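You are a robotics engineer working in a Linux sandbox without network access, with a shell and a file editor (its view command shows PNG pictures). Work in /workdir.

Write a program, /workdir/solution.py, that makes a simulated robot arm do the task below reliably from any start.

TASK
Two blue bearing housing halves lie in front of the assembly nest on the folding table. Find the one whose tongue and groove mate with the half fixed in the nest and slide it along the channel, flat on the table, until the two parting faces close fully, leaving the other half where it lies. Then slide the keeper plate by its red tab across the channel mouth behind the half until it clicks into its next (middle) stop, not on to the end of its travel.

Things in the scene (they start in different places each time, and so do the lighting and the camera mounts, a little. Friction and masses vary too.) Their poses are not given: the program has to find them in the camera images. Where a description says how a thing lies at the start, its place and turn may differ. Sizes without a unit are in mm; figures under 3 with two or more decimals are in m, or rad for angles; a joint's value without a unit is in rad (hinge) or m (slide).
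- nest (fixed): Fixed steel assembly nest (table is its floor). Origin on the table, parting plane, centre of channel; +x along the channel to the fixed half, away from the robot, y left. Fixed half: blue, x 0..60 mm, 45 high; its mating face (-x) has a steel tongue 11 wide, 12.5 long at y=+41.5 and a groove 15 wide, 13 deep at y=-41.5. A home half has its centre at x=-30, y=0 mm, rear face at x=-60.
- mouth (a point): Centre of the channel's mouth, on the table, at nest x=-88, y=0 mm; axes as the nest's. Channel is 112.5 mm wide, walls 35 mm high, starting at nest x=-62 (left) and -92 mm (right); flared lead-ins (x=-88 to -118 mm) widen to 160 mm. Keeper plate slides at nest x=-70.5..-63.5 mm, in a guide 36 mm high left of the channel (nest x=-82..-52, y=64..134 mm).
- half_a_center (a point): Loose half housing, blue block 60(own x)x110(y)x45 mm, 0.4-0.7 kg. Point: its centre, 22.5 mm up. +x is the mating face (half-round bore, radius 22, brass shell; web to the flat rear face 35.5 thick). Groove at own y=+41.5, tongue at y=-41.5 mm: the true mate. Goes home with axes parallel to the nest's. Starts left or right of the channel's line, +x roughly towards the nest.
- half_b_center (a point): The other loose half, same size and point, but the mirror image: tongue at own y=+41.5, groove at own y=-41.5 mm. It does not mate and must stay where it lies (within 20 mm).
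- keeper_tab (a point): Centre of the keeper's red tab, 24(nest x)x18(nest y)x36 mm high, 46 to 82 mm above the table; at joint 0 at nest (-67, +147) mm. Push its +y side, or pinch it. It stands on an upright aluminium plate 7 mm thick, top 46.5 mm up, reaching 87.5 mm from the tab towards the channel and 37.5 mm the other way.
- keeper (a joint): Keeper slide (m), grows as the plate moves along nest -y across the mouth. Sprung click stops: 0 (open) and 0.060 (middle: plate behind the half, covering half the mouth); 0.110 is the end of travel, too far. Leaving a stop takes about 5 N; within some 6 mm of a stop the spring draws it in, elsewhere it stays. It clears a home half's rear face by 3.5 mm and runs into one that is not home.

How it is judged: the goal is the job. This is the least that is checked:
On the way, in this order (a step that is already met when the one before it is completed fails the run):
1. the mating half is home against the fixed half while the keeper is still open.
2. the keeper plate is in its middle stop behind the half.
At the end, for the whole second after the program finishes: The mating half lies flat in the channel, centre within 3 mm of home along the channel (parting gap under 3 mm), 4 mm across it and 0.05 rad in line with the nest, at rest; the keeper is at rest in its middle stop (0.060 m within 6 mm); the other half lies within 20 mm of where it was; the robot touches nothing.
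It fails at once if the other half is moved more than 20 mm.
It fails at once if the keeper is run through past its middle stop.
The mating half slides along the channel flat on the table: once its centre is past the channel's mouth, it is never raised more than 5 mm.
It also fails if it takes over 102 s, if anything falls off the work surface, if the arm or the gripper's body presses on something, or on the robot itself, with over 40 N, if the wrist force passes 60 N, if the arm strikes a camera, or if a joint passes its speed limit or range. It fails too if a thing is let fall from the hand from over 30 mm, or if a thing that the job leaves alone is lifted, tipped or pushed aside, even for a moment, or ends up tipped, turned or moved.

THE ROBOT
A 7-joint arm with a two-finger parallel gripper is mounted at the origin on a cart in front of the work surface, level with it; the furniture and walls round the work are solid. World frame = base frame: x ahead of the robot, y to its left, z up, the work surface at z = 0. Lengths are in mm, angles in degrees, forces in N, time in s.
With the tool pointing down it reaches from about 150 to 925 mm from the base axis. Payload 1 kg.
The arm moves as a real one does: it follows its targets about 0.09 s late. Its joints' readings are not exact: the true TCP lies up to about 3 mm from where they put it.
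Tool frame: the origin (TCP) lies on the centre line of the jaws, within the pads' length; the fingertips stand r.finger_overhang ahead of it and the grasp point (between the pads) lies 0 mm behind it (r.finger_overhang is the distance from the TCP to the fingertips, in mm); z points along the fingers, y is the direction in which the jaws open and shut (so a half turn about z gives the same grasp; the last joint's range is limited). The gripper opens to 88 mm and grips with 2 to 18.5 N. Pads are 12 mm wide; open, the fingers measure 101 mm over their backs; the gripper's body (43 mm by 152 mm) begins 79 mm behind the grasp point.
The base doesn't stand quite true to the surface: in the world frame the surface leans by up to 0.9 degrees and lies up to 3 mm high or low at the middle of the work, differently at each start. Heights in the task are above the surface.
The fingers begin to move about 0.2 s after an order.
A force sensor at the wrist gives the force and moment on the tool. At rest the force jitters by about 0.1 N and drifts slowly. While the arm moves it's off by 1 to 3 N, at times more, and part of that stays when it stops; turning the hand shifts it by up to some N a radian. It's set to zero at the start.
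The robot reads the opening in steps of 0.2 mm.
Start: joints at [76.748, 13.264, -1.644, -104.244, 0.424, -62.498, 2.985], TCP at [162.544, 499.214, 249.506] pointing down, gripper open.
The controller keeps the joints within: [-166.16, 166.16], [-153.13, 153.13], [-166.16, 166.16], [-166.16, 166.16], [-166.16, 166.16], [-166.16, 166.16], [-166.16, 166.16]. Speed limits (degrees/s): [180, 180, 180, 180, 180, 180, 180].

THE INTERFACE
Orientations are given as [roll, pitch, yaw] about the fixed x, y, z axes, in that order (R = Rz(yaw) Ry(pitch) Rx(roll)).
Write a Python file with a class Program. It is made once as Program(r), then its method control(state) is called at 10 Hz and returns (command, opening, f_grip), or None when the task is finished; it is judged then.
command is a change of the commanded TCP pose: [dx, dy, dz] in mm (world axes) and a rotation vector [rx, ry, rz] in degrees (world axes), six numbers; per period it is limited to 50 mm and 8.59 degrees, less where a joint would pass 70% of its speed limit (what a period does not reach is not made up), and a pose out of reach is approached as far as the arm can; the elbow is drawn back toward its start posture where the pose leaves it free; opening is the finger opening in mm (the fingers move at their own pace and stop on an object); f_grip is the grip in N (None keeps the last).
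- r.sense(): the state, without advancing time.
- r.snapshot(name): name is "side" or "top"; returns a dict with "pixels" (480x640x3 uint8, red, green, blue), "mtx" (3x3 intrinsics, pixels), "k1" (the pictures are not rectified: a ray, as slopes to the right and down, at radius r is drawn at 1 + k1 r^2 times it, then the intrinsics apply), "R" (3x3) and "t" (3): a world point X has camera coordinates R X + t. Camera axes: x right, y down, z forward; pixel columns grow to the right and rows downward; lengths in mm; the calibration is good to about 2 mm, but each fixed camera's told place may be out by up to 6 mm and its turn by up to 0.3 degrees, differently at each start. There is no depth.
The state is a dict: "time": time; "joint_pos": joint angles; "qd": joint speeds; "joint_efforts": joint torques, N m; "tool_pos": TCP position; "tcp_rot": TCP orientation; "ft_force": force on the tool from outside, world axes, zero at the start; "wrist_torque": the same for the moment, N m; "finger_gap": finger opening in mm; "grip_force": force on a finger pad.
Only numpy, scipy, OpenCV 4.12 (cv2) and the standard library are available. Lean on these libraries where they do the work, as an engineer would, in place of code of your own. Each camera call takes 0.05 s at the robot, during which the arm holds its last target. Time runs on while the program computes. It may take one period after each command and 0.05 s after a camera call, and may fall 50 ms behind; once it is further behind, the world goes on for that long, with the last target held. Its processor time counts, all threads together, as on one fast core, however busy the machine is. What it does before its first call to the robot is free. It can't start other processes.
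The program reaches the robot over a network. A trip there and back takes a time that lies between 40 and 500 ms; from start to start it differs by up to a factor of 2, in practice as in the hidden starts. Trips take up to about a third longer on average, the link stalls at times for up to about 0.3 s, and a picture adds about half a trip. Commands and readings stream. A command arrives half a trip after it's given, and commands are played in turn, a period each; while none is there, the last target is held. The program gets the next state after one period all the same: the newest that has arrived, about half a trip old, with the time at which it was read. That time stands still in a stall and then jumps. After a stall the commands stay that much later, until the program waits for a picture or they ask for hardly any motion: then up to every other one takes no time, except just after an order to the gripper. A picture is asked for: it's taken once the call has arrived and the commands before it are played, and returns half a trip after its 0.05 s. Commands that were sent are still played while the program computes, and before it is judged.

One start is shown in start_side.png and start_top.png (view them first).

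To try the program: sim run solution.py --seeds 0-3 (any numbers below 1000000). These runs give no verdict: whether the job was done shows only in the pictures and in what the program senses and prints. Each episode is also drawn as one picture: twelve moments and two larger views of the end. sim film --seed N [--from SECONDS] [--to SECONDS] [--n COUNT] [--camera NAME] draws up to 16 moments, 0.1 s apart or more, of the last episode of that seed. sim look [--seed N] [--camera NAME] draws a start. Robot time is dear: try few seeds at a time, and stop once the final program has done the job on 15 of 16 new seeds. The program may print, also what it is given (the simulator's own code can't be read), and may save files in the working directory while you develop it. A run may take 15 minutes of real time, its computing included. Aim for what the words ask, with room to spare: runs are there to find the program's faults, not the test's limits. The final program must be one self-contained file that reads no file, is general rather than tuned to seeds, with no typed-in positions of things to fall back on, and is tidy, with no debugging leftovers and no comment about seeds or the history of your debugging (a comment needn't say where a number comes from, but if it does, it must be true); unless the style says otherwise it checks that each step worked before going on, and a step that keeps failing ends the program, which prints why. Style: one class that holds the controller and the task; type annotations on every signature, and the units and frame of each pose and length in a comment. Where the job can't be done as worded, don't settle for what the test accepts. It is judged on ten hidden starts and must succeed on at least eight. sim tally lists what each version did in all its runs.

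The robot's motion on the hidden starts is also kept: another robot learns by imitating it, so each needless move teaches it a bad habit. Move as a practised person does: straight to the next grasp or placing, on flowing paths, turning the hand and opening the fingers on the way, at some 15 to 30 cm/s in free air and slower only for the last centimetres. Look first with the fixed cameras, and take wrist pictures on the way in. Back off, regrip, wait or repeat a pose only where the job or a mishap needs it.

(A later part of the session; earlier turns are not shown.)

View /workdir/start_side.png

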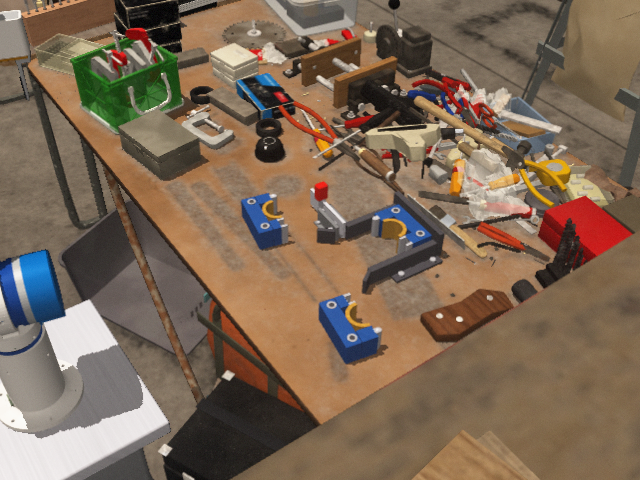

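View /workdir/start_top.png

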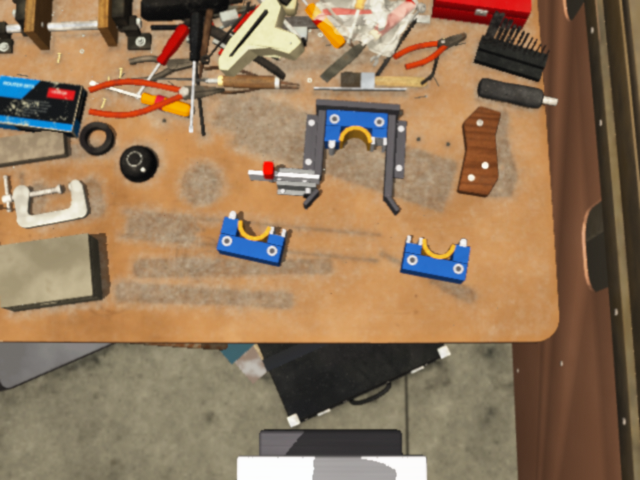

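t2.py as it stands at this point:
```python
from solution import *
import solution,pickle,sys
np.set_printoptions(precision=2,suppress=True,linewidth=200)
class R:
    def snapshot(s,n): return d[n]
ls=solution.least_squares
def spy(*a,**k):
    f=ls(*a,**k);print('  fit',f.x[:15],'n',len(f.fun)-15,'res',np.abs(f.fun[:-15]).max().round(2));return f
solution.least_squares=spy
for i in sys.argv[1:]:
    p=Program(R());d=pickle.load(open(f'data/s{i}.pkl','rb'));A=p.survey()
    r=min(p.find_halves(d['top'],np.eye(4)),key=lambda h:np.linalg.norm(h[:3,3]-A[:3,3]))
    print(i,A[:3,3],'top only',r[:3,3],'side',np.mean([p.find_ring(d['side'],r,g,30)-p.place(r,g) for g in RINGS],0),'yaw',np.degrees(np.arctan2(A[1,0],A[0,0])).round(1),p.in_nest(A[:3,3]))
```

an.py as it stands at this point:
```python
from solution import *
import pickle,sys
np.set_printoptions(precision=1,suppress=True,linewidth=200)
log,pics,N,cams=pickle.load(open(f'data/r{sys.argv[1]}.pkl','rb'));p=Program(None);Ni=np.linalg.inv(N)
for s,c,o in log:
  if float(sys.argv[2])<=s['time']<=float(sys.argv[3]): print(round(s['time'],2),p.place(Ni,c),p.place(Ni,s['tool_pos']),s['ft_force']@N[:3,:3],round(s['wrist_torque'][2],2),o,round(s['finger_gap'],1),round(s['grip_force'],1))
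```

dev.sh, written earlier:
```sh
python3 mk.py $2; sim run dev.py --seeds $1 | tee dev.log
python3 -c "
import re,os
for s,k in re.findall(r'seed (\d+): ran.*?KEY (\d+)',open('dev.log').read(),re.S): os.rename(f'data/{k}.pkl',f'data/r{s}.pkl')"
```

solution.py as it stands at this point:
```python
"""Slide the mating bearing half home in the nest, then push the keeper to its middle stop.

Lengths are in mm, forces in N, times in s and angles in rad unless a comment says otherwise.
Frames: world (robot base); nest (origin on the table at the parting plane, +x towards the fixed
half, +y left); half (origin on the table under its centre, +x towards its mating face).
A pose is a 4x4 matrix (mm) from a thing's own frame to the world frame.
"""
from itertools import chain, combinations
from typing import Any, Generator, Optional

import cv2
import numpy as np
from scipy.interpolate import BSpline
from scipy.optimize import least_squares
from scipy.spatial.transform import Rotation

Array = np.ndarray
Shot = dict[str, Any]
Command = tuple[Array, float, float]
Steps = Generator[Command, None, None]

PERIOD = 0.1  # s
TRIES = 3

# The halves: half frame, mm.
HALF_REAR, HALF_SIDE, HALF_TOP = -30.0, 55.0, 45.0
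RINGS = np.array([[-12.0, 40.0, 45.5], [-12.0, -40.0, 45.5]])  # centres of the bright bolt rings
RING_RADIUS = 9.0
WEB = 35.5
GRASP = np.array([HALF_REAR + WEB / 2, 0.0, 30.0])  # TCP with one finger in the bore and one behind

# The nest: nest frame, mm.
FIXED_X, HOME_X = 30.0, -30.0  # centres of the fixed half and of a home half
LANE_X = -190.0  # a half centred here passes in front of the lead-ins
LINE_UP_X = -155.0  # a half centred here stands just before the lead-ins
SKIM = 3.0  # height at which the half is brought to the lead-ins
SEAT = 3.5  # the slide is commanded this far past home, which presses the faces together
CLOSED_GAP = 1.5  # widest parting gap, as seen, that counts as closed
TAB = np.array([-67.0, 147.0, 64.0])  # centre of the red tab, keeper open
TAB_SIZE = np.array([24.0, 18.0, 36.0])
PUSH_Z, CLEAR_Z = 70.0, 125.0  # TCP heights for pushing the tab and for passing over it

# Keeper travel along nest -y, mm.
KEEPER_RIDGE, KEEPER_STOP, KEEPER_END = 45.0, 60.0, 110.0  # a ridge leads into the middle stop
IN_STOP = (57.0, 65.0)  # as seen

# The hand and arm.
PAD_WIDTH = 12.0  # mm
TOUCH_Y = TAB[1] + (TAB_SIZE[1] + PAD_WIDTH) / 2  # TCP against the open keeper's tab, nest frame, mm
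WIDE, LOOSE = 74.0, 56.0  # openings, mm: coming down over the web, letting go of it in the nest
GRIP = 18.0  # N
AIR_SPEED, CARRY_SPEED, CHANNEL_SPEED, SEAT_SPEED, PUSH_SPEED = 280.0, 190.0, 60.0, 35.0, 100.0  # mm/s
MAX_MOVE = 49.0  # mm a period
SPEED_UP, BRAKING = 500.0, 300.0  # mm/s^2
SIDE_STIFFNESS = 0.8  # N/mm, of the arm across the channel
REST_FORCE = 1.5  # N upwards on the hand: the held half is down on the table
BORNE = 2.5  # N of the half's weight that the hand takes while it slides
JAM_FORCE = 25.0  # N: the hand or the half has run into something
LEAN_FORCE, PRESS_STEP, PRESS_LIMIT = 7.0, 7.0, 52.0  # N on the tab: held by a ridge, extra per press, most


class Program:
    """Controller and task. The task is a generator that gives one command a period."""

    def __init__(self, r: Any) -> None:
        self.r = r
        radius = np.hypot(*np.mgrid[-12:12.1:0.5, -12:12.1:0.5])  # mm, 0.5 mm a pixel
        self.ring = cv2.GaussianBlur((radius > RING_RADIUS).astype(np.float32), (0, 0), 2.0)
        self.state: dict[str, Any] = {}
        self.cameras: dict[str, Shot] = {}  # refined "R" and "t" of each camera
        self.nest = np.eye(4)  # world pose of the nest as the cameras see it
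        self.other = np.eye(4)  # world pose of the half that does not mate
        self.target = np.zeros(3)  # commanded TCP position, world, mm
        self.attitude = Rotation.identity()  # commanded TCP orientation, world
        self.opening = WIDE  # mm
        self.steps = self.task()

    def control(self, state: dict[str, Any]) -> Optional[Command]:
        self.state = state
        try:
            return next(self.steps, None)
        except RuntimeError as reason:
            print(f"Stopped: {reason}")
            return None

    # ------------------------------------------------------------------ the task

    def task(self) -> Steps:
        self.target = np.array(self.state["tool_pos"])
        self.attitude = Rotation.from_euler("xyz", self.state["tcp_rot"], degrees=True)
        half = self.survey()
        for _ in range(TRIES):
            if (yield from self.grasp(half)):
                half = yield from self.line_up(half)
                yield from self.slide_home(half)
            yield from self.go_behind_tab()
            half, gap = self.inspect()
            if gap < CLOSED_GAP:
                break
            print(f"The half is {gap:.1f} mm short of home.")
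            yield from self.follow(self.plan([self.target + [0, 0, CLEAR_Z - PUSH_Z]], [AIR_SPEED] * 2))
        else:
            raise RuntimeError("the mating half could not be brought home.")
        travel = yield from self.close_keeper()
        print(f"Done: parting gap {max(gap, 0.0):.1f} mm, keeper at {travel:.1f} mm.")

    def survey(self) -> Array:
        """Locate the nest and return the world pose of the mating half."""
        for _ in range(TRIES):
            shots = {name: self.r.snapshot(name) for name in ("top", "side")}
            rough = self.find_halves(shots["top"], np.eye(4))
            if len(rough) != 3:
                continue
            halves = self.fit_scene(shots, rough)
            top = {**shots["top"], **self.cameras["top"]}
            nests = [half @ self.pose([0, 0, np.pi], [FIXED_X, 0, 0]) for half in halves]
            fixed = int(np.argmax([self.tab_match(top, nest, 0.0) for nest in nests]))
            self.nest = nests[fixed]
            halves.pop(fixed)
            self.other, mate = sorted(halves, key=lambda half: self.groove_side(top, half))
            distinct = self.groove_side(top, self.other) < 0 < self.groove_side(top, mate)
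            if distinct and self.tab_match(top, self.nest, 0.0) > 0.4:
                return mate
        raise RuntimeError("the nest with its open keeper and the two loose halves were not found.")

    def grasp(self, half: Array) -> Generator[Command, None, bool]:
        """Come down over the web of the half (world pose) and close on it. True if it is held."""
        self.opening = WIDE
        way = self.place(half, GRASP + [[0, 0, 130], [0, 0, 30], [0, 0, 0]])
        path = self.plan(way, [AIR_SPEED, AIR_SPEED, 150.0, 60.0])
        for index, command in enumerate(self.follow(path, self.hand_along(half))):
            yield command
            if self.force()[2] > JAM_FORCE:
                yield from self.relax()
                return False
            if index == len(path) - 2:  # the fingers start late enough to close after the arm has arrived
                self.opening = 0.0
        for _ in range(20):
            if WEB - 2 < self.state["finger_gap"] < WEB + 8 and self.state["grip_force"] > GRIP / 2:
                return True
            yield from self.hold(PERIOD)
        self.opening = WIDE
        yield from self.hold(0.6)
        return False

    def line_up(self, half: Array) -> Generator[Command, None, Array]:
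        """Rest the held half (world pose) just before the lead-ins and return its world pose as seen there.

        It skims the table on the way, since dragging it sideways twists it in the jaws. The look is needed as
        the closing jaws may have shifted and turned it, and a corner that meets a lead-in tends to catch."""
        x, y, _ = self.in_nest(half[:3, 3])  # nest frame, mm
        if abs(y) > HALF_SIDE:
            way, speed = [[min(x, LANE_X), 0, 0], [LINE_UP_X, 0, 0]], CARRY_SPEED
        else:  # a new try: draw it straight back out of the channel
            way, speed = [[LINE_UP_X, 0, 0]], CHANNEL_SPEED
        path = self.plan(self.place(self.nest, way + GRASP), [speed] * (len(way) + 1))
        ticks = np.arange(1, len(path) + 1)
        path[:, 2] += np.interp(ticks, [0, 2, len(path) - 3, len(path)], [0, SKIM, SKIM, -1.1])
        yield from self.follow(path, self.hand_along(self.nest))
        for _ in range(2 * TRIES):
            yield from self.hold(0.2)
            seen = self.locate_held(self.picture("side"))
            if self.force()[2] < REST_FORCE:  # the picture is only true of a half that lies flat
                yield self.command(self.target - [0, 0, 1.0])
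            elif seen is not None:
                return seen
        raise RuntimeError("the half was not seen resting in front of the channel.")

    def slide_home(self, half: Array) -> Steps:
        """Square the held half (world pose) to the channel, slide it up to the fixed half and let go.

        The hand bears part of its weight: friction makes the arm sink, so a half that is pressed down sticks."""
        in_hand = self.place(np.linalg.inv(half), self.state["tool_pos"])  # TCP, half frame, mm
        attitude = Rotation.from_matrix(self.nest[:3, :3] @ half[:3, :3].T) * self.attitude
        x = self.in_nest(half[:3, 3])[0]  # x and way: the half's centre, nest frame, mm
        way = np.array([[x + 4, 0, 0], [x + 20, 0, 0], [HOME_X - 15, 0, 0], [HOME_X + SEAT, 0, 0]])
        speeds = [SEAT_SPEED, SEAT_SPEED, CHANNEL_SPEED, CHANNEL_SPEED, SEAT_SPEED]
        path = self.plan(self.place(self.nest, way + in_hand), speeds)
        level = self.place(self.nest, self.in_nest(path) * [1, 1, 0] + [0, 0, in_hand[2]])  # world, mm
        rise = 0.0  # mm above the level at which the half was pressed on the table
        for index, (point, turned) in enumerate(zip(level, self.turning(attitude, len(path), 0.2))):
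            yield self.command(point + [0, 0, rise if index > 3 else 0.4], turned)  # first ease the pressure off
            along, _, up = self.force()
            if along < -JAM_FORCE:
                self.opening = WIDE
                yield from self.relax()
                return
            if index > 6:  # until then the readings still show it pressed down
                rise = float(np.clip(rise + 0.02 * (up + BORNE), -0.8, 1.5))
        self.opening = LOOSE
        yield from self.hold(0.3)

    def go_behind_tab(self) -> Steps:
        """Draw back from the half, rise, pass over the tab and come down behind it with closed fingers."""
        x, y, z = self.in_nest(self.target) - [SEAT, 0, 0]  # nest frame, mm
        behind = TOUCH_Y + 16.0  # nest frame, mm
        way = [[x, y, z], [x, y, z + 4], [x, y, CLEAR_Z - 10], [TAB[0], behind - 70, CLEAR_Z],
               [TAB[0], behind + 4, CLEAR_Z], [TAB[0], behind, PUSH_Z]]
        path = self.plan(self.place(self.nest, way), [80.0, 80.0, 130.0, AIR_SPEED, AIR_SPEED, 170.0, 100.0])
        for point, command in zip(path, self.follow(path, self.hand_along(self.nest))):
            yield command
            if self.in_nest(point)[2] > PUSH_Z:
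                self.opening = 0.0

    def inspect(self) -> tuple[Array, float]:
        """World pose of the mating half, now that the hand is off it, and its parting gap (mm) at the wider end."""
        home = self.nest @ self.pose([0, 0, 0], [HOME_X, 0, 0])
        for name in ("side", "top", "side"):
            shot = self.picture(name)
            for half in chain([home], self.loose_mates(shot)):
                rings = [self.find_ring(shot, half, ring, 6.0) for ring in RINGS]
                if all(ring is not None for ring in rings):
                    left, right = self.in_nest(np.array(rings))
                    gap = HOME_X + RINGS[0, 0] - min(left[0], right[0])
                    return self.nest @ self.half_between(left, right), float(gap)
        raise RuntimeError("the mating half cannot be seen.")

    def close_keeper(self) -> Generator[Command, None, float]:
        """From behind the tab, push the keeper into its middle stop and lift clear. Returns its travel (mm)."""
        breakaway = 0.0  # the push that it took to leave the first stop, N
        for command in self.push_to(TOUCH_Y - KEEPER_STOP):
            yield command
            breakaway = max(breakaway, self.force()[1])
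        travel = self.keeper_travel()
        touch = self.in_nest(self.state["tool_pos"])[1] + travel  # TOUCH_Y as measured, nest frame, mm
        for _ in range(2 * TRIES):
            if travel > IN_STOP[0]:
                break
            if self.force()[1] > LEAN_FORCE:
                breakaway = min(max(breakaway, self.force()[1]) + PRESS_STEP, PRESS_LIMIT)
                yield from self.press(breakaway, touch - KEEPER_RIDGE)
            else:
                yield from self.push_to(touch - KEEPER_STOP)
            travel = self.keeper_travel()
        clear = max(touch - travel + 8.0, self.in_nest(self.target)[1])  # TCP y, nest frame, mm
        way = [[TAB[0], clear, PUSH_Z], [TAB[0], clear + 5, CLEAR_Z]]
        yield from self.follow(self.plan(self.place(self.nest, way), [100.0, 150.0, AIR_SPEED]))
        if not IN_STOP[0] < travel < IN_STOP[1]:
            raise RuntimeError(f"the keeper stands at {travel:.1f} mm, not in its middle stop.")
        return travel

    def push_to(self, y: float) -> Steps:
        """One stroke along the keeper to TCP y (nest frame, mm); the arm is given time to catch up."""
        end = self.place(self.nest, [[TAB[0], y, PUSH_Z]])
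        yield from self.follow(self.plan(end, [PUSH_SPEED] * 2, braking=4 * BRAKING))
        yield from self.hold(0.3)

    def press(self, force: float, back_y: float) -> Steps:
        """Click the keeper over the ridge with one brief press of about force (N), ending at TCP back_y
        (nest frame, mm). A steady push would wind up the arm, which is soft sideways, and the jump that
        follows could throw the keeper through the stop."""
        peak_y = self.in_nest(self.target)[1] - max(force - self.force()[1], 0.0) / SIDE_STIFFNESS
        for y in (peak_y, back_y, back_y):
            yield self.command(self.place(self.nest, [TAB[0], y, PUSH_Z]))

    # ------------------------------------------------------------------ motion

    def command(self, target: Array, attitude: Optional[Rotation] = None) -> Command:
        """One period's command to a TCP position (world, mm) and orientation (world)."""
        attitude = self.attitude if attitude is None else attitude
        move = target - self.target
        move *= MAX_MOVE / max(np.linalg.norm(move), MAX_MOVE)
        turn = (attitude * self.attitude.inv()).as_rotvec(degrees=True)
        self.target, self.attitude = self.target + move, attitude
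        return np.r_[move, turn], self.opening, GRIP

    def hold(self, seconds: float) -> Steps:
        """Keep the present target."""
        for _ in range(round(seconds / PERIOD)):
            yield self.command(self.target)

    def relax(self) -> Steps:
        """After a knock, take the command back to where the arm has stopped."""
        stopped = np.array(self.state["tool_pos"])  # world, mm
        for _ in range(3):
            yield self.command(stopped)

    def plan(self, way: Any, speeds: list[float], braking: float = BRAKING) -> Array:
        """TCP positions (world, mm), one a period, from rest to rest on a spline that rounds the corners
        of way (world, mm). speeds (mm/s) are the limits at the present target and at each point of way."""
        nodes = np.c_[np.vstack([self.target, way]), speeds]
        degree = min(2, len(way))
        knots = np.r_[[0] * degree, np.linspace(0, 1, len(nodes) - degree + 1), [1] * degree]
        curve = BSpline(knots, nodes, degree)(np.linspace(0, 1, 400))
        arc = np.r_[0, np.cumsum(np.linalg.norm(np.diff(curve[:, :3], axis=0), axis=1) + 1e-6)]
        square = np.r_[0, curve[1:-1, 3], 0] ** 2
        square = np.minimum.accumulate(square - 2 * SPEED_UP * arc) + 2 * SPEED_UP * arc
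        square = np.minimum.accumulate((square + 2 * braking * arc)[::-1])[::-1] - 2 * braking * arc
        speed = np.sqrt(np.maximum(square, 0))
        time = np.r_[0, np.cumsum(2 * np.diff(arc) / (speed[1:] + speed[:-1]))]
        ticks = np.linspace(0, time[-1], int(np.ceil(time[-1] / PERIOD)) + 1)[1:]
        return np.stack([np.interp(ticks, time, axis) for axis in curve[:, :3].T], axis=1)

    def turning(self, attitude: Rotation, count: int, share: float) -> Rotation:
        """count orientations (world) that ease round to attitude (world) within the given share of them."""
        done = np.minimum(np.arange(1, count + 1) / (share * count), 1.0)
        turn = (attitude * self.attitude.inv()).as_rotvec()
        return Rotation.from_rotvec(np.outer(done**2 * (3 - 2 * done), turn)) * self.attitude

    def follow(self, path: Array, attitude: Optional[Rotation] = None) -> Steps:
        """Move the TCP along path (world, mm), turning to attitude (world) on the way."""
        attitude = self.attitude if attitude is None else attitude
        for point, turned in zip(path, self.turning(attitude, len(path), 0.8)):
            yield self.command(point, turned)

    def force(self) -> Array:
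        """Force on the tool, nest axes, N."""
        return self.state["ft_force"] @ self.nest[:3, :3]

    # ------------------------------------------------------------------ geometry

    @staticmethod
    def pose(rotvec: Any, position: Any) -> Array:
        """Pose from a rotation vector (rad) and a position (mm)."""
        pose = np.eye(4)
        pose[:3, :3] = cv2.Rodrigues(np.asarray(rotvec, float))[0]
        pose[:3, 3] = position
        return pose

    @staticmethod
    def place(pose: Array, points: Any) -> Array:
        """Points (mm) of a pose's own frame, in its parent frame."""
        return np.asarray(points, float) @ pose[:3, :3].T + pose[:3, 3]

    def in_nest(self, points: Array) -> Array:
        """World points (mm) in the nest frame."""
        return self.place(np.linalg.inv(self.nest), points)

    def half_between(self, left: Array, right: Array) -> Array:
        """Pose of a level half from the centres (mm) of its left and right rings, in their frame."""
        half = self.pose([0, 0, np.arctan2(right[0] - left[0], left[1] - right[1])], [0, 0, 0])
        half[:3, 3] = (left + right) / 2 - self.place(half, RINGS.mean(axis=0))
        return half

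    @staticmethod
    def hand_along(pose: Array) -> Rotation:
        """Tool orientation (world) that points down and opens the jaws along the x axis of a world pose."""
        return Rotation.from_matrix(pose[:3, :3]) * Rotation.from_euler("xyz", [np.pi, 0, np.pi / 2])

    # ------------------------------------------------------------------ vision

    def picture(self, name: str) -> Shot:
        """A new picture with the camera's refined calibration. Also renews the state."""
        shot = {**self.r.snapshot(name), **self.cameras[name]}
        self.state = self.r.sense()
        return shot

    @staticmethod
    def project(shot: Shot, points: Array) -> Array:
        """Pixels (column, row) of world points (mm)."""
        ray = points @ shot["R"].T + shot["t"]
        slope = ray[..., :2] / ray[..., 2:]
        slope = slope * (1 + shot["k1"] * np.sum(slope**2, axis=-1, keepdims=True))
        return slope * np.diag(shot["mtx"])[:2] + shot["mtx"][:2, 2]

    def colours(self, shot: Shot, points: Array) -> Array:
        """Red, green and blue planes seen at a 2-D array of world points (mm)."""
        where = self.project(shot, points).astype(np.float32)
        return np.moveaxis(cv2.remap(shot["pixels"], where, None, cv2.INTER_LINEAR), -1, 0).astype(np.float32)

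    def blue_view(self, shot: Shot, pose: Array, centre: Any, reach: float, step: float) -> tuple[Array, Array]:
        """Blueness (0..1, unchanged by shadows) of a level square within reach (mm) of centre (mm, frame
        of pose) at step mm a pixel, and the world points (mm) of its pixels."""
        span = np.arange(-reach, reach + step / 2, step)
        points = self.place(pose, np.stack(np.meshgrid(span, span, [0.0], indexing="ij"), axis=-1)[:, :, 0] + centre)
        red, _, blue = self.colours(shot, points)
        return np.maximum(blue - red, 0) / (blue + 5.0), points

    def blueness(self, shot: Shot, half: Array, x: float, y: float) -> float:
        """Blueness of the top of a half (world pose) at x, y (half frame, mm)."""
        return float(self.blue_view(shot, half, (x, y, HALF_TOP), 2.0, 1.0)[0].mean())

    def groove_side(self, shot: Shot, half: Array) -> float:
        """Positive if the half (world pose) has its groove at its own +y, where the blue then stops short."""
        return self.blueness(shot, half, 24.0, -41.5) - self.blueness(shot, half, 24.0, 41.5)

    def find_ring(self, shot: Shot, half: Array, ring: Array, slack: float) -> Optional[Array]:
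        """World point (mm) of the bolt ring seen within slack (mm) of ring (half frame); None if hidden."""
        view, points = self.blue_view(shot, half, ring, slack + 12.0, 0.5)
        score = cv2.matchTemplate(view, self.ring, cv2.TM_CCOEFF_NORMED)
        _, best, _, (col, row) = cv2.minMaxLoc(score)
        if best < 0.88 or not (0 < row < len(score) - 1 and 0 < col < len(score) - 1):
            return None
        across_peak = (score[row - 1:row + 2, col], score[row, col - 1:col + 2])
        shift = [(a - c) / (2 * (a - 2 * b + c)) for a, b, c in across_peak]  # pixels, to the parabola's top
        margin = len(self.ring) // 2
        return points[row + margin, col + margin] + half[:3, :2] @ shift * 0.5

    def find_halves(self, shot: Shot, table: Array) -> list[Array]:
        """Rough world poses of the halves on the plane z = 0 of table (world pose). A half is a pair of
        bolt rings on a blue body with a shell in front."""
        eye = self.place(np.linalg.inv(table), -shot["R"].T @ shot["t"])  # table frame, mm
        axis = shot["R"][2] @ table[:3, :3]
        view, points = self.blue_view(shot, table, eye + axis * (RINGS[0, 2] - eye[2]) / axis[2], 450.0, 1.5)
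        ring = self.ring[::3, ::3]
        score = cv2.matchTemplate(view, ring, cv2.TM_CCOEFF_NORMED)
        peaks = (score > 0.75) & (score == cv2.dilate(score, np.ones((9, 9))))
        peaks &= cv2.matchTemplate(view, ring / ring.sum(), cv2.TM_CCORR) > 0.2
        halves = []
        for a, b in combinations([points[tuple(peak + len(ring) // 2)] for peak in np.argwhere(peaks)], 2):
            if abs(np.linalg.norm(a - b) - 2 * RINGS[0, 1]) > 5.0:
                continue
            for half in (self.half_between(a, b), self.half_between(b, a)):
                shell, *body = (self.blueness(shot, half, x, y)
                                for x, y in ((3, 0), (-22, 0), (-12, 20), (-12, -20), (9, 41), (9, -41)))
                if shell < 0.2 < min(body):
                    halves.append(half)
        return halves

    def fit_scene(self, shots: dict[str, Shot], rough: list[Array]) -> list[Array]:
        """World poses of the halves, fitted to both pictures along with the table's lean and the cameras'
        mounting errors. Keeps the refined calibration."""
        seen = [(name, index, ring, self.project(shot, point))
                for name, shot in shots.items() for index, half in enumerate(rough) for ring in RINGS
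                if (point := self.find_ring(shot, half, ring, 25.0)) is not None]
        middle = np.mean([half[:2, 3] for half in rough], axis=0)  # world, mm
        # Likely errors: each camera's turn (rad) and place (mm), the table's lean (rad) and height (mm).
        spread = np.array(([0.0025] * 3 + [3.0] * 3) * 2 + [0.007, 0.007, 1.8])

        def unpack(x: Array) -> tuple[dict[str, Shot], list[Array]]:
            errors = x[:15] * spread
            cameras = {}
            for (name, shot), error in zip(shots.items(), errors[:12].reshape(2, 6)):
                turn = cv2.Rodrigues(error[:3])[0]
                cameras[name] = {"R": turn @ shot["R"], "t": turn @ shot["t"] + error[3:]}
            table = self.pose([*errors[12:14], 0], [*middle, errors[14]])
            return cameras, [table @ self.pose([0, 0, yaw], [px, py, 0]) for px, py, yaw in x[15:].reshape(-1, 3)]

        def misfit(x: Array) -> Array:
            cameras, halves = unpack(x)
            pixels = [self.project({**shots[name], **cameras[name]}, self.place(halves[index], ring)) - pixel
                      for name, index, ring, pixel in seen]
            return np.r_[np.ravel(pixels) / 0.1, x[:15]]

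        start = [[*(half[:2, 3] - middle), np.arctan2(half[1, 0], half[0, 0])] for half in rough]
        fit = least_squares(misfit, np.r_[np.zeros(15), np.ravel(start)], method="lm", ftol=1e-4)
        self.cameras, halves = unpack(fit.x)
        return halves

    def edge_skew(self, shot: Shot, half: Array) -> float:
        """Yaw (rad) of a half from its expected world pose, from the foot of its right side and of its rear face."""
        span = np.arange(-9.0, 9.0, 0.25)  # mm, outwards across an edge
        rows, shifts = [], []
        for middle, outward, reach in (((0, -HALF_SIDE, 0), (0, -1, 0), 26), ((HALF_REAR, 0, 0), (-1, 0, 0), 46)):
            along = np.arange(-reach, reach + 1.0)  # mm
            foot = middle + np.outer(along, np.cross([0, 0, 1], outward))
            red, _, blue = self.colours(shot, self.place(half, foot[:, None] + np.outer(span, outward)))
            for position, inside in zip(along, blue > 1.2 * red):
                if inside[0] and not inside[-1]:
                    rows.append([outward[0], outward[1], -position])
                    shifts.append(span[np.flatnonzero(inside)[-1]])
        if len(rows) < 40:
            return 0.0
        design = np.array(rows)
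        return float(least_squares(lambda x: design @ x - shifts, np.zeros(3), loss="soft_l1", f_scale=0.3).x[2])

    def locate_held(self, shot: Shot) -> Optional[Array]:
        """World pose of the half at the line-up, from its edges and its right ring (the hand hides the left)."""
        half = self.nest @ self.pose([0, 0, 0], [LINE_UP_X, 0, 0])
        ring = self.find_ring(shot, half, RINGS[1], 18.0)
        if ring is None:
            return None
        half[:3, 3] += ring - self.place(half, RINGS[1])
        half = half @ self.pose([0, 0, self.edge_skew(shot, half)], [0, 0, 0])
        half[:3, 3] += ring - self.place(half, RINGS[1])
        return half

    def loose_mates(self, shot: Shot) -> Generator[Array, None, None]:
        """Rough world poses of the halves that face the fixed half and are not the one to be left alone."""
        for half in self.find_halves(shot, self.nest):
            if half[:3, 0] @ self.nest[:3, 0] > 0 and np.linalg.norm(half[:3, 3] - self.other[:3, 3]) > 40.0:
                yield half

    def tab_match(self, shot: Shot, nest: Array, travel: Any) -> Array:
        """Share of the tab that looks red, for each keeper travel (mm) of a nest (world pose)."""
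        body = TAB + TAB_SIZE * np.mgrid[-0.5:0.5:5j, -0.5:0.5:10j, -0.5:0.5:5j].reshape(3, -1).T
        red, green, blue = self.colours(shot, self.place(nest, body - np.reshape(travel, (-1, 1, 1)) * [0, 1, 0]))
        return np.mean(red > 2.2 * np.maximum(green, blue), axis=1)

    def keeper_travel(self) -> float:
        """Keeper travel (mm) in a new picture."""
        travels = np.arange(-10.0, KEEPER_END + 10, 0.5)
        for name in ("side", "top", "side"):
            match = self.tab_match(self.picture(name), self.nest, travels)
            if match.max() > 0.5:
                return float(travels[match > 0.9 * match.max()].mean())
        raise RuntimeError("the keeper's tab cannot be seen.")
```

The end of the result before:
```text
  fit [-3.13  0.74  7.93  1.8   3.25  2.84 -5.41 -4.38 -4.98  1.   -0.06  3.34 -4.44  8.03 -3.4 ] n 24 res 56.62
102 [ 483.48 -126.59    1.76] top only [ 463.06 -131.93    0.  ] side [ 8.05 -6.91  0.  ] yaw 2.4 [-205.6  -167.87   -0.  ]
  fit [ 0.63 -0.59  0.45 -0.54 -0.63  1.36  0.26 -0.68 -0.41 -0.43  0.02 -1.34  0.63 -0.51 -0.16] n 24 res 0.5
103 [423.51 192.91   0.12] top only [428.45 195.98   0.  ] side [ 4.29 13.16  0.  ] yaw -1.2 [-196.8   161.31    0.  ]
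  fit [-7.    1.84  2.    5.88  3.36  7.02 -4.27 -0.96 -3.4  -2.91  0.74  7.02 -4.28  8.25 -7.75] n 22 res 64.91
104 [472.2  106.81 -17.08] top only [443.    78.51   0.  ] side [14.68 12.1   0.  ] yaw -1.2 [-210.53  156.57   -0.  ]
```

```bash
cd /workdir; cat > t3.py <<'E'
from solution import *
import pickle
np.set_printoptions(precision=1,suppress=True,linewidth=200)
p=Program(None);T=[]
for i in (102,104):
    d=pickle.load(open(f'data/s{i}.pkl','rb'))
    for h in p.find_halves(d['top'],np.eye(4)):
        for g in RINGS:
            o=[]
            for n in ('top','side'):
                r=p.find_ring(d[n],h,g,25);v,_=p.blue_view(d[n],h,g,37,.5);s=cv2.matchTemplate(v,p.ring,cv2.TM_CCOEFF_NORMED)
                o+=[None if r is None else r-p.place(h,g),round(float(s.max()),3)]
            print(i,h[:2,3],*o);T.append(cv2.resize(v*255,None,fx=1.7,fy=1.7))
cv2.imwrite('z1.png',np.vstack([np.hstack(T[:6]),np.hstack(T[6:])]))
E
python3 t3.py
```

View /workdir/z1.png

```text
102 [462.9 179.1] [0.5 0.6 0. ] 0.989 [-10.4 -19.4   0. ] 0.978
102 [462.9 179.1] [0.4 0.1 0. ] 0.99 [-10.7 -19.    0. ] 0.977
102 [ 463.1 -131.9] [0.6 0.3 0. ] 0.992 [-10.9 -17.2   0. ] 0.987
102 [ 463.1 -131.9] [0.4 0.5 0. ] 0.992 [19.   4.7  0. ] 1.0
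102 [687.4  38.2] [-0.4 -0.   0. ] 0.987 [-14.9 -18.6   0. ] 0.986
102 [687.4  38.2] [-0.2  0.1  0. ] 0.987 [-14.4 -19.1   0. ] 0.982
104 [ 433.2 -231.9] [-0.4 -0.7  0. ] 0.982 [-0.3 -3.4  0. ] 0.991
104 [ 433.2 -231.9] [-0.7 -0.3  0. ] 0.983 [20.2 24.8  0. ] 1.0
104 [443.   78.5] [-0.4 -0.5  0. ] 0.989 [ 0.8 -2.   0. ] 0.979
104 [443.   78.5] [ 0.7 -0.5  0. ] 0.986 None 1.0
104 [665.  -78.5] [-0.5 -0.2  0. ] 0.985 [-1.4 -5.5  0. ] 0.99
104 [665.  -78.5] [ 0.7 -0.7  0. ] 0.984 [ 0.3 -5.7  0. ] 0.984
[ WARN:0@0.435] global loadsave.cpp:1063 imwrite_ Unsupported depth image for selected encoder is fallbacked to CV_8U.
```

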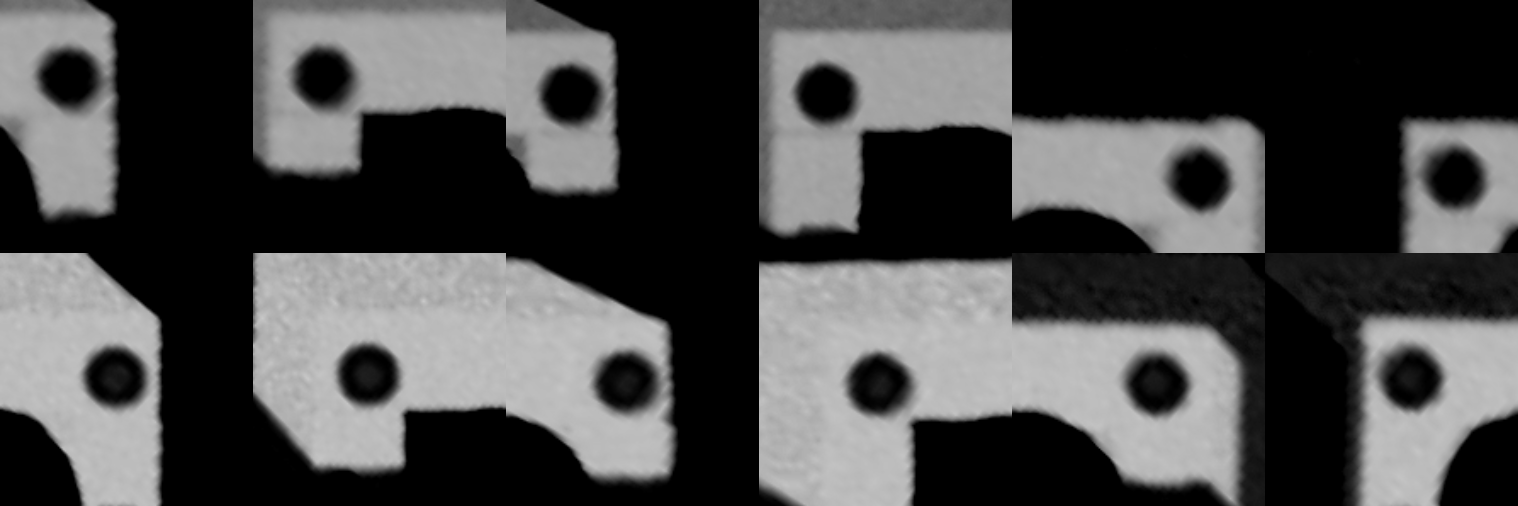

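```bash
cd /workdir; python3 - <<'E'
s=open('solution.py').read()
def R(a,b):
    global s
    assert a in s,a
    s=s.replace(a,b)
R('''    def find_ring(''','''    @staticmethod
    def ring_score(view: Array, ring: Array) -> Array:
        """Correlation of a blueness view with a ring template; zero where the surround is not blue."""
        on_blue = cv2.matchTemplate(view, ring / ring.sum(), cv2.TM_CCORR) > 0.2
        return np.where(on_blue, cv2.matchTemplate(view, ring, cv2.TM_CCOEFF_NORMED), 0.0)

    def find_ring(''')
R('score = cv2.matchTemplate(view, self.ring, cv2.TM_CCOEFF_NORMED)','score = self.ring_score(view, self.ring)')
R('''        score = cv2.matchTemplate(view, ring, cv2.TM_CCOEFF_NORMED)
''','''        score = self.ring_score(view, ring)
''')
R('''        peaks &= cv2.matchTemplate(view, ring / ring.sum(), cv2.TM_CCORR) > 0.2
''','')
R('ring, 25.0))','ring, 35.0))')
R('''            if len(rough) != 3:
                continue
            halves = self.fit_scene(shots, rough)
''','''            halves = self.fit_scene(shots, rough) if len(rough) == 3 else None
            if halves is None:
                continue
''')
R('rough: list[Array]) -> list[Array]:','rough: list[Array]) -> Optional[list[Array]]:')
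R('mounting errors. Keeps the refined calibration.','mounting errors; None if the pictures disagree. Keeps the refined calibration.')
R('''        middle = np.mean([half[:2, 3]''','''        if len(seen) < 8:
            return None
        middle = np.mean([half[:2, 3]''')
R('np.ravel(pixels) / 0.1,','np.ravel(pixels) / noise,')
R('''0.007, 0.007, 1.8])
''','''0.007, 0.007, 1.8])
        noise = 0.1  # pixels
''')
R('''        self.cameras, halves = unpack(fit.x)
        return halves''','''        self.cameras, halves = unpack(fit.x)
        return halves if np.abs(fit.fun[:2 * len(seen)]).max() < 10.0 else None''')
open('solution.py','w').write(s)
E
python3 t2.py 102 103 104 0 1 2 3 4 5 6 7 8 9 10 11 | grep -o "n 2.*"|tr '\n' ';'; echo; bash dev.sh 102-104 f_log.py | grep -v -E "KEY|printed|drawn"; python3 fin.py 102 103 104
```

```text
n 24 res 0.66;n 24 res 0.5;n 24 res 0.68;n 24 res 0.63;n 24 res 0.68;n 24 res 0.47;n 24 res 0.8;n 24 res 0.42;n 24 res 0.57;n 24 res 0.53;n 24 res 0.41;n 24 res 0.51;n 24 res 0.51;n 24 res 0.75;n 24 res 0.38;
seed 102: ran (19.98 s, 0.12 s of it while the program computed)
  peaks (forces smoothed over 0.04 s; joint_speed as a share of its limit): {'wrist_N': 30.32, 'joint_speed': 0.31}
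    held 7.7 [-153.98    0.53] yaw 0.59 gap 35.4 [-6.42  1.88  8.55]
    gap 13.1 -0.01 [-29.92  -0.28   0.  ]
    q 14.9 45.75 contact 160.8 [-0.44 14.42 -3.06]
    press 36.0
    q 15.7 56.5 contact 169.8 [ 0.01  0.14 -0.07]
    q 16.8 59.75 contact 161.0 [ 0.15  0.54 -0.57]
    Done: parting gap 0.0 mm, keeper at 59.8 mm.
seed 103: ran (17.97 s, 0.11 s of it while the program computed)
  peaks (forces smoothed over 0.04 s; joint_speed as a share of its limit): {'wrist_N': 43.99, 'joint_speed': 0.26}
    held 6.4 [-165.54    0.88] yaw 2.71 gap 38.6 [-13.49   1.93  23.49]
    gap 11.7 1.18 [-30.65   0.72   0.  ]
    q 13.4 45.25 contact 152.4 [-2.01  8.11  1.17]
    press 48.6
    q 14.1 46.75 contact 152.4 [-0.9   1.25 -0.11]
    q 15.1 59.75 contact 152.4 [ 0.2   3.17 -0.01]
    Done: parting gap 1.2 mm, keeper at 59.8 mm.
seed 104: ran (19.5 s, 0.12 s of it while the program computed)
  peaks (forces smoothed over 0.04 s; joint_speed as a share of its limit): {'wrist_N': 29.42, 'joint_speed': 0.28}
    held 6.9 [-161.79    0.9 ] yaw 1.82 gap 35.6 [-6.66  2.19  7.6 ]
    gap 12.4 -0.02 [-29.95   0.3    0.  ]
    q 14.2 46.0 contact 159.2 [-1.19 14.35 -0.92]
    press 33.0
    q 15.0 48.5 contact 159.9 [-0.37  0.78 -0.01]
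    q 16.1 60.0 contact 159.3 [-0.25  1.54  0.74]
    Done: parting gap 0.0 mm, keeper at 60.0 mm.
3 run
102 gap -0.08 y -0.32 yaw 0.10 q 60.0 0.76 other moved 0.66 | slide F min [-12.96  -1.2   -6.83] max [0.58 1.97 9.09] chan Fz 1.5 z [29.54 33.97] endF [ 0.49 -0.17  0.1 ]
103 gap 0.69 y 0.67 yaw 0.83 q 60.0 0.78 other moved 0.02 | slide F min [-17.53  -0.93  -7.07] max [ 4.58  2.54 23.55] chan Fz -4.0 z [30.42 32.83] endF [-0.37  0.44  0.48]
104 gap -0.04 y 0.29 yaw -0.07 q 60.25 0.8 other moved 0.03 | slide F min [-10.01  -0.92  -7.43] max [3.57 2.16 7.72] chan Fz 1.1 z [29.55 33.53] endF [0.84 0.18 0.17]
```

```bash
cd /workdir; python3 -c "
from solution import *
import pickle
np.set_printoptions(precision=2,suppress=True,linewidth=220)
p=Program(None)
for sd in (103,104):
  log,pics,N,cams=pickle.load(open(f'data/r{sd}.pkl','rb'));p.nest=N;print(sd)
  for s,c,o in log[::2]:
    if 5.6<s['time']<10.6: print(round(s['time'],2),p.in_nest(c),p.in_nest(s['tool_pos']),(Rotation.from_matrix(N[:3,:3]).inv()*Rotation.from_euler('xyz',s['tcp_rot'],degrees=True)*p.hand_along(np.eye(4)).inv()).as_rotvec(degrees=True),s['ft_force']@N[:3,:3],round(s['wrist_torque'][2],2),round(s['finger_gap'],1))
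"
```

```text
103
5.61 [-167.25   -0.     28.9 ] [-199.22   27.3    32.59] [-0.05  0.37 -0.34] [-0.92 -0.01 -6.81] 0.0 38.6
5.89 [-165.8    -0.44   31.08] [-179.22    1.71   32.83] [ 0.    0.12 -0.18] [-0.19  0.65 -6.61] 0.01 38.6
6.62 [-157.22   -0.6    31.08] [-171.73   -0.01   30.71] [ 0.03  0.52 -0.08] [-13.47   1.92  23.45] -0.2 38.6
6.83 [-146.85   -0.6    30.68] [-171.6    -0.05   30.94] [ 0.02  0.77 -0.36] [-13.17   1.9    9.94] 0.02 38.6
7.03 [-135.8    -0.6    30.68] [-162.47    0.07   30.99] [ 0.02  0.54 -1.41] [-6.41 -0.13  2.67] -0.04 38.4
7.22 [-124.4    -0.6    30.83] [-149.77    0.14   30.96] [ 0.03  0.33 -2.44] [-7.98  1.6   4.85] -0.01 38.4
7.42 [-112.81   -0.59   31.6 ] [-145.15   -0.63   30.61] [-0.01  1.07 -2.76] [-17.53   2.52  17.51] -0.07 38.4
7.58 [-101.14   -0.59   31.96] [-132.     -1.31   30.88] [-0.04  0.51 -2.76] [-7.   -0.93  2.49] -0.07 38.4
7.81 [-89.49  -0.59  31.86] [-113.34   -0.54   31.64] [ 0.03 -0.03 -2.7 ] [-0.44 -0.33 -4.59] -0.04 38.4
8.02 [-78.    -0.59  31.75] [-101.97   -0.62   31.99] [ 0.03  0.01 -2.7 ] [-0.43 -0.22 -5.59] -0.03 38.4
8.21 [-66.84  -0.59  31.61] [-90.65  -0.59  32.11] [ 0.03 -0.   -2.7 ] [-0.96 -0.64 -5.56] -0.03 38.4
8.43 [-56.24  -0.59  31.47] [-78.28  -0.64  32.03] [ 0.03  0.   -2.71] [-0.47 -0.63 -5.54] -0.04 38.4
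8.62 [-46.47  -0.59  31.35] [-67.18  -0.68  31.9 ] [ 0.03  0.01 -2.72] [-0.84  0.21 -6.02] -0.04 38.4
8.82 [-37.83  -0.6   31.21] [-56.54  -0.66  31.81] [ 0.03  0.   -2.72] [-1.08  0.59 -6.34] -0.05 38.4
8.99 [-32.75  -0.6   31.11] [-48.38  -0.7   31.68] [ 0.03  0.01 -2.72] [-1.2   0.48 -4.44] -0.05 38.4
9.21 [-32.75  -0.6   31.11] [-38.85  -0.67  31.52] [ 0.03 -0.01 -2.72] [-0.64 -0.16 -5.84] -0.05 38.4
9.41 [-34.99  -0.6   31.43] [-36.68  -0.45  31.18] [ 0.03  0.41 -2.78] [-8.49  1.26  2.3 ] -0.19 38.4
9.61 [-36.25  -0.6   49.09] [-35.65  -0.4   31.31] [ 0.01  0.34 -2.68] [-5.11 -0.1   0.  ] 0.02 40.6
9.82 [-36.48   0.22  84.32] [-30.34  -0.62  33.03] [ 0.04 -0.33 -2.66] [-0.07  0.01  0.23] 0.01 55.6
10.02 [-45.55  32.25 116.05] [-35.85  -0.8   44.48] [ 0.02  0.02 -2.53] [ 0.86  0.23 -0.23] 0.0 56.0
10.22 [-59.13  83.19 122.44] [-36.67  -0.57  76.79] [ 0.02  0.03 -2.17] [-0.7   0.19  0.3 ] 0.01 56.0
10.43 [-66.52 131.44 124.85] [-42.13  22.49 113.78] [ 0.02 -0.22 -1.94] [-0.71 -1.04 -1.13] 0.01 52.0
104
5.75 [-179.79    4.28   33.  ] [-207.38   86.64   32.93] [ 0.01  0.21 -0.38] [ 0.28 -0.02 -7.1 ] -0.0 35.6
5.94 [-168.75    0.05   30.27] [-203.7    50.62   33.39] [ 0.04  0.19 -0.3 ] [-0.19  0.65 -6.97] 0.0 35.6
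6.15 [-167.24   -0.     28.9 ] [-193.47   17.59   33.53] [ 0.04  0.16 -0.27] [-0.31 -0.92 -6.27] 0.0 35.6
6.37 [-165.07   -0.18   29.96] [-176.66    1.45   32.78] [ 0.03  0.   -0.15] [ 0.43 -0.62 -6.52] -0.0 35.6
7.1 [-157.18   -0.35   29.96] [-168.31    0.38   29.56] [0.07 0.2  0.03] [-6.75  2.13  7.57] -0.01 35.6
7.33 [-147.23   -0.35   29.56] [-168.29    0.38   29.6 ] [ 0.06  0.25 -0.  ] [-5.99  1.86  4.25] 0.03 35.6
7.52 [-136.34   -0.35   29.56] [-160.73    0.06   30.31] [ 0.04 -0.04 -0.58] [ 0.51  0.15 -5.83] 0.01 35.6
7.71 [-125.     -0.35   29.5 ] [-153.11   -0.25   30.11] [ 0.04  0.03 -1.43] [-0.49 -0.44 -5.51] -0.03 35.6
7.93 [-113.42   -0.35   29.4 ] [-141.22   -0.62   29.96] [ 0.03  0.01 -1.85] [-0.59  0.11 -5.01] -0.04 35.6
8.13 [-101.75   -0.35   29.32] [-129.94   -0.51   29.92] [ 0.04 -0.   -1.83] [-1.37  0.3  -4.07] -0.03 35.6
8.33 [-90.07  -0.35  29.28] [-118.67   -0.51   29.93] [ 0.04  0.03 -1.82] [-3.16  0.24 -2.86] -0.01 35.6
8.52 [-78.53  -0.35  29.31] [-108.35   -0.75   29.92] [ 0.03  0.04 -1.86] [-3.57 -0.09 -1.59] -0.01 35.6
8.73 [-67.31  -0.35  29.4 ] [-95.67  -0.76  29.9 ] [ 0.03  0.05 -1.86] [-4.56  0.3   0.32] -0.02 35.6
8.93 [-56.65  -0.35  29.54] [-83.86  -0.7   29.85] [ 0.03  0.03 -1.85] [-4.96  0.17  1.06] -0.02 35.6
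9.12 [-46.83  -0.35  29.71] [-73.37  -0.7   29.9 ] [ 0.03  0.03 -1.85] [-5.3  -0.14  1.9 ] -0.02 35.6
9.32 [-38.17  -0.35  29.88] [-61.66  -0.52  29.91] [ 0.03  0.   -1.83] [-4.39  0.53  1.82] -0.02 35.6
9.53 [-33.07  -0.35  29.99] [-51.22  -0.37  29.95] [ 0.04 -0.02 -1.82] [-3.99  0.04  0.45] -0.02 35.6
9.73 [-33.07  -0.35  29.99] [-41.42  -0.19  29.99] [ 0.05 -0.04 -1.81] [-2.86 -0.17 -1.06] -0.02 35.6
9.93 [-35.32  -0.35  30.32] [-36.24  -0.18  29.95] [ 0.06  0.26 -1.8 ] [-8.75  0.8   3.52] 0.07 35.6
10.09 [-36.57  -0.35  48.06] [-36.26  -0.22  29.86] [ 0.07  0.4  -1.85] [-10.01   1.1    4.56] 0.02 35.6
10.3 [-36.77   0.36  83.31] [-29.97  -0.1   31.59] [ 0.03 -0.34 -1.77] [ 0.35 -0.17  0.6 ] 0.0 51.6
10.53 [-45.54  31.6  115.77] [-34.52  -0.28  35.29] [ 0.04 -0.06 -1.74] [ 0.56  0.46 -0.05] -0.0 56.0
```

```bash
cd /workdir; python3 - <<'E'
s=open('solution.py').read()
def R(a,b):
    global s
    assert a in s,a
    s=s.replace(a,b)
R('''        rise = 0.0  # mm above the level at which the half was pressed on the table
''','''        rise = self.force()[2] / PAD_STIFFNESS  # mm above the level at which the half was pressed on the table
''')
R('''            yield self.command(point + [0, 0, rise if index > 3 else 0.4], turned)  # first ease the pressure off
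''','''            ease = np.interp(index, [4, 8], [0.7, 0.0])  # mm more while it is being squared
            yield self.command(point + [0, 0, rise + ease], turned)
''')
R("if index > 6:  # until then the readings still show it pressed down","if index > 9:  # the readings come late")
R("len(path), 0.2))","len(path), 0.17))")
R('''REST_FORCE =''','''PAD_STIFFNESS = 50.0  # N/mm, of the grip when the half is pressed on the table
REST_FORCE =''')
R('''        for _ in range(2 * TRIES):
            if travel > IN_STOP[0]:''','''        force = max(1.3 * breakaway, breakaway + PRESS_STEP)  # N, for the first press
        for _ in range(2 * TRIES):
            if travel > IN_STOP[0]:''')
R('''                breakaway = min(max(breakaway, self.force()[1]) + PRESS_STEP, PRESS_LIMIT)
                yield from self.press(breakaway, touch - KEEPER_RIDGE)
''','''                force = min(max(force, self.force()[1] + PRESS_STEP), PRESS_LIMIT)
                yield from self.press(force, touch - KEEPER_RIDGE)
                force += PRESS_STEP
''')
open('solution.py','w').write(s)
E
bash dev.sh 103 f_log.py | grep -v -E "KEY|printed|drawn"; python3 fin.py 103; sim run solution.py --seeds 200-205 | grep -v -E "printed|drawn"
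```

```text
seed 103: ran (17.97 s, 0.11 s of it while the program computed)
  peaks (forces smoothed over 0.04 s; joint_speed as a share of its limit): {'wrist_N': 44.0, 'joint_speed': 0.26}
    held 6.4 [-165.54    0.88] yaw 2.71 gap 38.6 [-13.49   1.93  23.49]
    gap 11.7 0.49 [-30.24   0.22   0.  ]
    q 13.4 45.25 contact 152.4 [-2.02  8.12  1.18]
    press 52.0
    q 14.1 46.75 contact 152.3 [-0.82  1.13 -0.14]
    q 15.1 59.75 contact 152.4 [ 0.28  2.95 -0.1 ]
    Done: parting gap 0.5 mm, keeper at 59.8 mm.
1 run
103 gap 0.28 y 0.26 yaw 0.43 q 60.0 0.78 other moved 0.02 | slide F min [-13.47  -0.81  -7.07] max [ 4.58  1.97 23.55] chan Fz 0.2 z [30.42 32.83] endF [-0.37  0.44  0.46]
seed 200: ran (18.54 s, 0.07 s of it while the program computed)
  peaks (forces smoothed over 0.04 s; joint_speed as a share of its limit): {'wrist_N': 27.95, 'joint_speed': 0.37}
    Done: parting gap 0.8 mm, keeper at 59.8 mm.
seed 201: ran (16.01 s, 0.07 s of it while the program computed)
  peaks (forces smoothed over 0.04 s; joint_speed as a share of its limit): {'wrist_N': 19.64, 'joint_speed': 0.29}
    Done: parting gap 0.1 mm, keeper at 59.8 mm.
seed 202: ran (18.92 s, 0.1 s of it while the program computed)
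  peaks (forces smoothed over 0.04 s; joint_speed as a share of its limit): {'wrist_N': 25.42, 'joint_speed': 0.34}
    Done: parting gap 0.1 mm, keeper at 59.5 mm.
seed 203: ran (22.82 s, 0.06 s of it while the program computed)
  peaks (forces smoothed over 0.04 s; joint_speed as a share of its limit): {'wrist_N': 47.2, 'joint_speed': 0.23}
    Stopped: the keeper stands at 45.2 mm, not in its middle stop.
seed 204: ran (17.04 s, 0.06 s of it while the program computed)
  peaks (forces smoothed over 0.04 s; joint_speed as a share of its limit): {'wrist_N': 21.46, 'joint_speed': 0.23}
    Done: parting gap 0.2 mm, keeper at 60.2 mm.
seed 205: ran (17.62 s, 0.07 s of it while the program computed)
  peaks (forces smoothed over 0.04 s; joint_speed as a share of its limit): {'wrist_N': 39.22, 'joint_speed': 0.34}
    Done: parting gap 0.2 mm, keeper at 59.8 mm.
6 run
```

```bash
cd /workdir; bash dev.sh 203 f_log.py | grep -v -E "KEY|printed|drawn"; python3 an.py 203 11.5 17
```

```text
seed 203: ran (23.64 s, 0.12 s of it while the program computed)
  peaks (forces smoothed over 0.04 s; joint_speed as a share of its limit): {'wrist_N': 47.21, 'joint_speed': 0.23}
    held 7.2 [-158.31    0.59] yaw 0.72 gap 37.4 [-6.7   1.16  9.38]
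    gap 12.6 0.23 [-30.23   0.71  -0.  ]
    q 14.3 45.0 contact 156.1 [-0.24  9.73 -1.5 ]
    press 44.3
    q 15.3 44.75 contact 156.3 [-1.9   3.28  0.65]
    q 16.4 45.25 contact 156.1 [-6.41 15.47  6.  ]
    press 51.3
    q 17.3 45.0 contact 156.4 [-2.55  3.99  1.39]
    q 18.4 45.25 contact 156.1 [-6.39 15.95  5.43]
    press 52.0
    q 19.1 45.0 contact 156.5 [-2.11  3.58  0.39]
    q 20.3 45.25 contact 156.0 [-5.21 16.58  4.45]
    Stopped: the keeper stands at 45.2 mm, not in its middle stop.
1 run
11.64 [-67.  178.4  82.3] [-65.3 124.2 126.5] [-1.3 -0.3 -0.3] -0.01 0.0 0.4 0.0
11.72 [-67.  178.3  75.5] [-66.7 142.2 127.4] [-0.3 -0.4 -0.2] 0.0 0.0 0.4 0.0
11.83 [-67.  178.1  71.4] [-66.3 162.  123.4] [-0.7 -0.7  0.4] 0.0 0.0 0.4 0.0
11.93 [-67. 178.  70.] [-65.8 173.3 112. ] [0.2 0.6 0.3] -0.0 0.0 0.4 0.0
12.04 [-67. 176.  70.] [-66.  177.8  97.2] [ 0.4 -0.2 -0.4] 0.0 0.0 0.4 0.0
12.68 [-67.  169.9  70. ] [-66.8 178.9  70.8] [0.1 0.  0.1] 0.0 0.0 0.4 0.0
12.75 [-67. 161.  70.] [-66.8 178.8  70.8] [-0.  -0.2  0.2] 0.01 0.0 0.4 0.0
12.88 [-67.  151.9  70. ] [-66.7 178.6  70.9] [-0.1 -0.1  0. ] 0.01 0.0 0.4 0.0
12.96 [-67.  142.9  70. ] [-66.9 178.5  70.8] [-0.2 -0.1  0.2] -0.0 0.0 0.4 0.0
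13.09 [-67.  133.9  70. ] [-67.4 176.2  70. ] [-0.5 -0.3  0.2] 0.01 0.0 0.4 0.0
13.17 [-67.  124.9  70. ] [-67.6 171.4  69.4] [ 0.3 -0.2  0.3] -0.01 0.0 0.4 0.0
13.27 [-67.  115.9  70. ] [-67.4 162.6  69.7] [ 0.2 -0.7  0.1] -0.01 0.0 0.4 0.0
13.35 [-67.  106.8  70. ] [-67.1 156.8  70.1] [-0.6  5.2 -0.9] -0.01 0.0 0.4 3.2
13.43 [-67. 102.  70.] [-67.1 156.3  70.2] [ 0.6 11.4 -2.3] -0.01 0.0 0.4 5.6
13.58 [-67. 102.  70.] [-67.2 155.9  70.3] [ 1.5 21.7 -3.9] -0.05 0.0 0.4 10.8
13.69 [-67. 102.  70.] [-67.2 155.3  70.3] [ 2.3 28.3 -4.1] -0.07 0.0 0.4 14.1
13.78 [-67. 102.  70.] [-67.3 154.8  70.4] [ 1.1 34.  -4.7] -0.1 0.0 0.4 16.7
13.83 [-67.   58.8  70. ] [-67.4 142.8  70.3] [-0.2  3.1 -1.3] -0.0 0.0 0.4 1.7
14.48 [-67.  107.8  70. ] [-67.3 111.1  70.2] [-0.2  9.7 -1.4] -0.03 0.0 0.4 4.8
14.6 [-67.  111.1  70. ] [-67.3 111.1  70.2] [-0.2  9.6 -1.4] -0.02 0.0 0.4 4.8
14.7 [-67.  108.7  70. ] [-67.3 111.1  70.2] [-0.3  9.7 -1.4] -0.03 0.0 0.4 4.8
15.37 [-67.  101.6  70. ] [-67.8 111.5  70.8] [-2.4  3.6  1.1] -0.01 0.0 0.4 1.7
15.46 [-67.   96.1  70. ] [-67.7 111.5  70.8] [-2.6  3.8  1.5] -0.02 0.0 0.4 2.0
15.56 [-67.   96.1  70. ] [-67.5 111.5  70.8] [-3.   4.1  1.5] -0.01 0.0 0.4 2.1
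15.66 [-67.   96.1  70. ] [-67.4 111.5  70.7] [-2.9  4.4  1.5] -0.01 0.0 0.4 2.2
15.77 [-67.   96.1  70. ] [-67.4 111.3  70.7] [-4.8  9.7  4. ] -0.03 0.0 0.4 4.8
15.82 [-67.   51.3  70. ] [-67.4 111.1  70.7] [-6.2 12.4  6.5] -0.06 0.0 0.4 6.2
16.46 [-67.  100.3  70. ] [-67.4 110.9  70.7] [-6.5 15.6  6.1] -0.09 0.0 0.4 7.8
16.55 [-67.  111.1  70. ] [-67.4 110.9  70.7] [-6.4 15.7  6. ] -0.09 0.0 0.4 7.8
16.65 [-67.  108.7  70. ] [-67.4 110.9  70.7] [-6.5 15.6  6. ] -0.09 0.0 0.4 7.8
```

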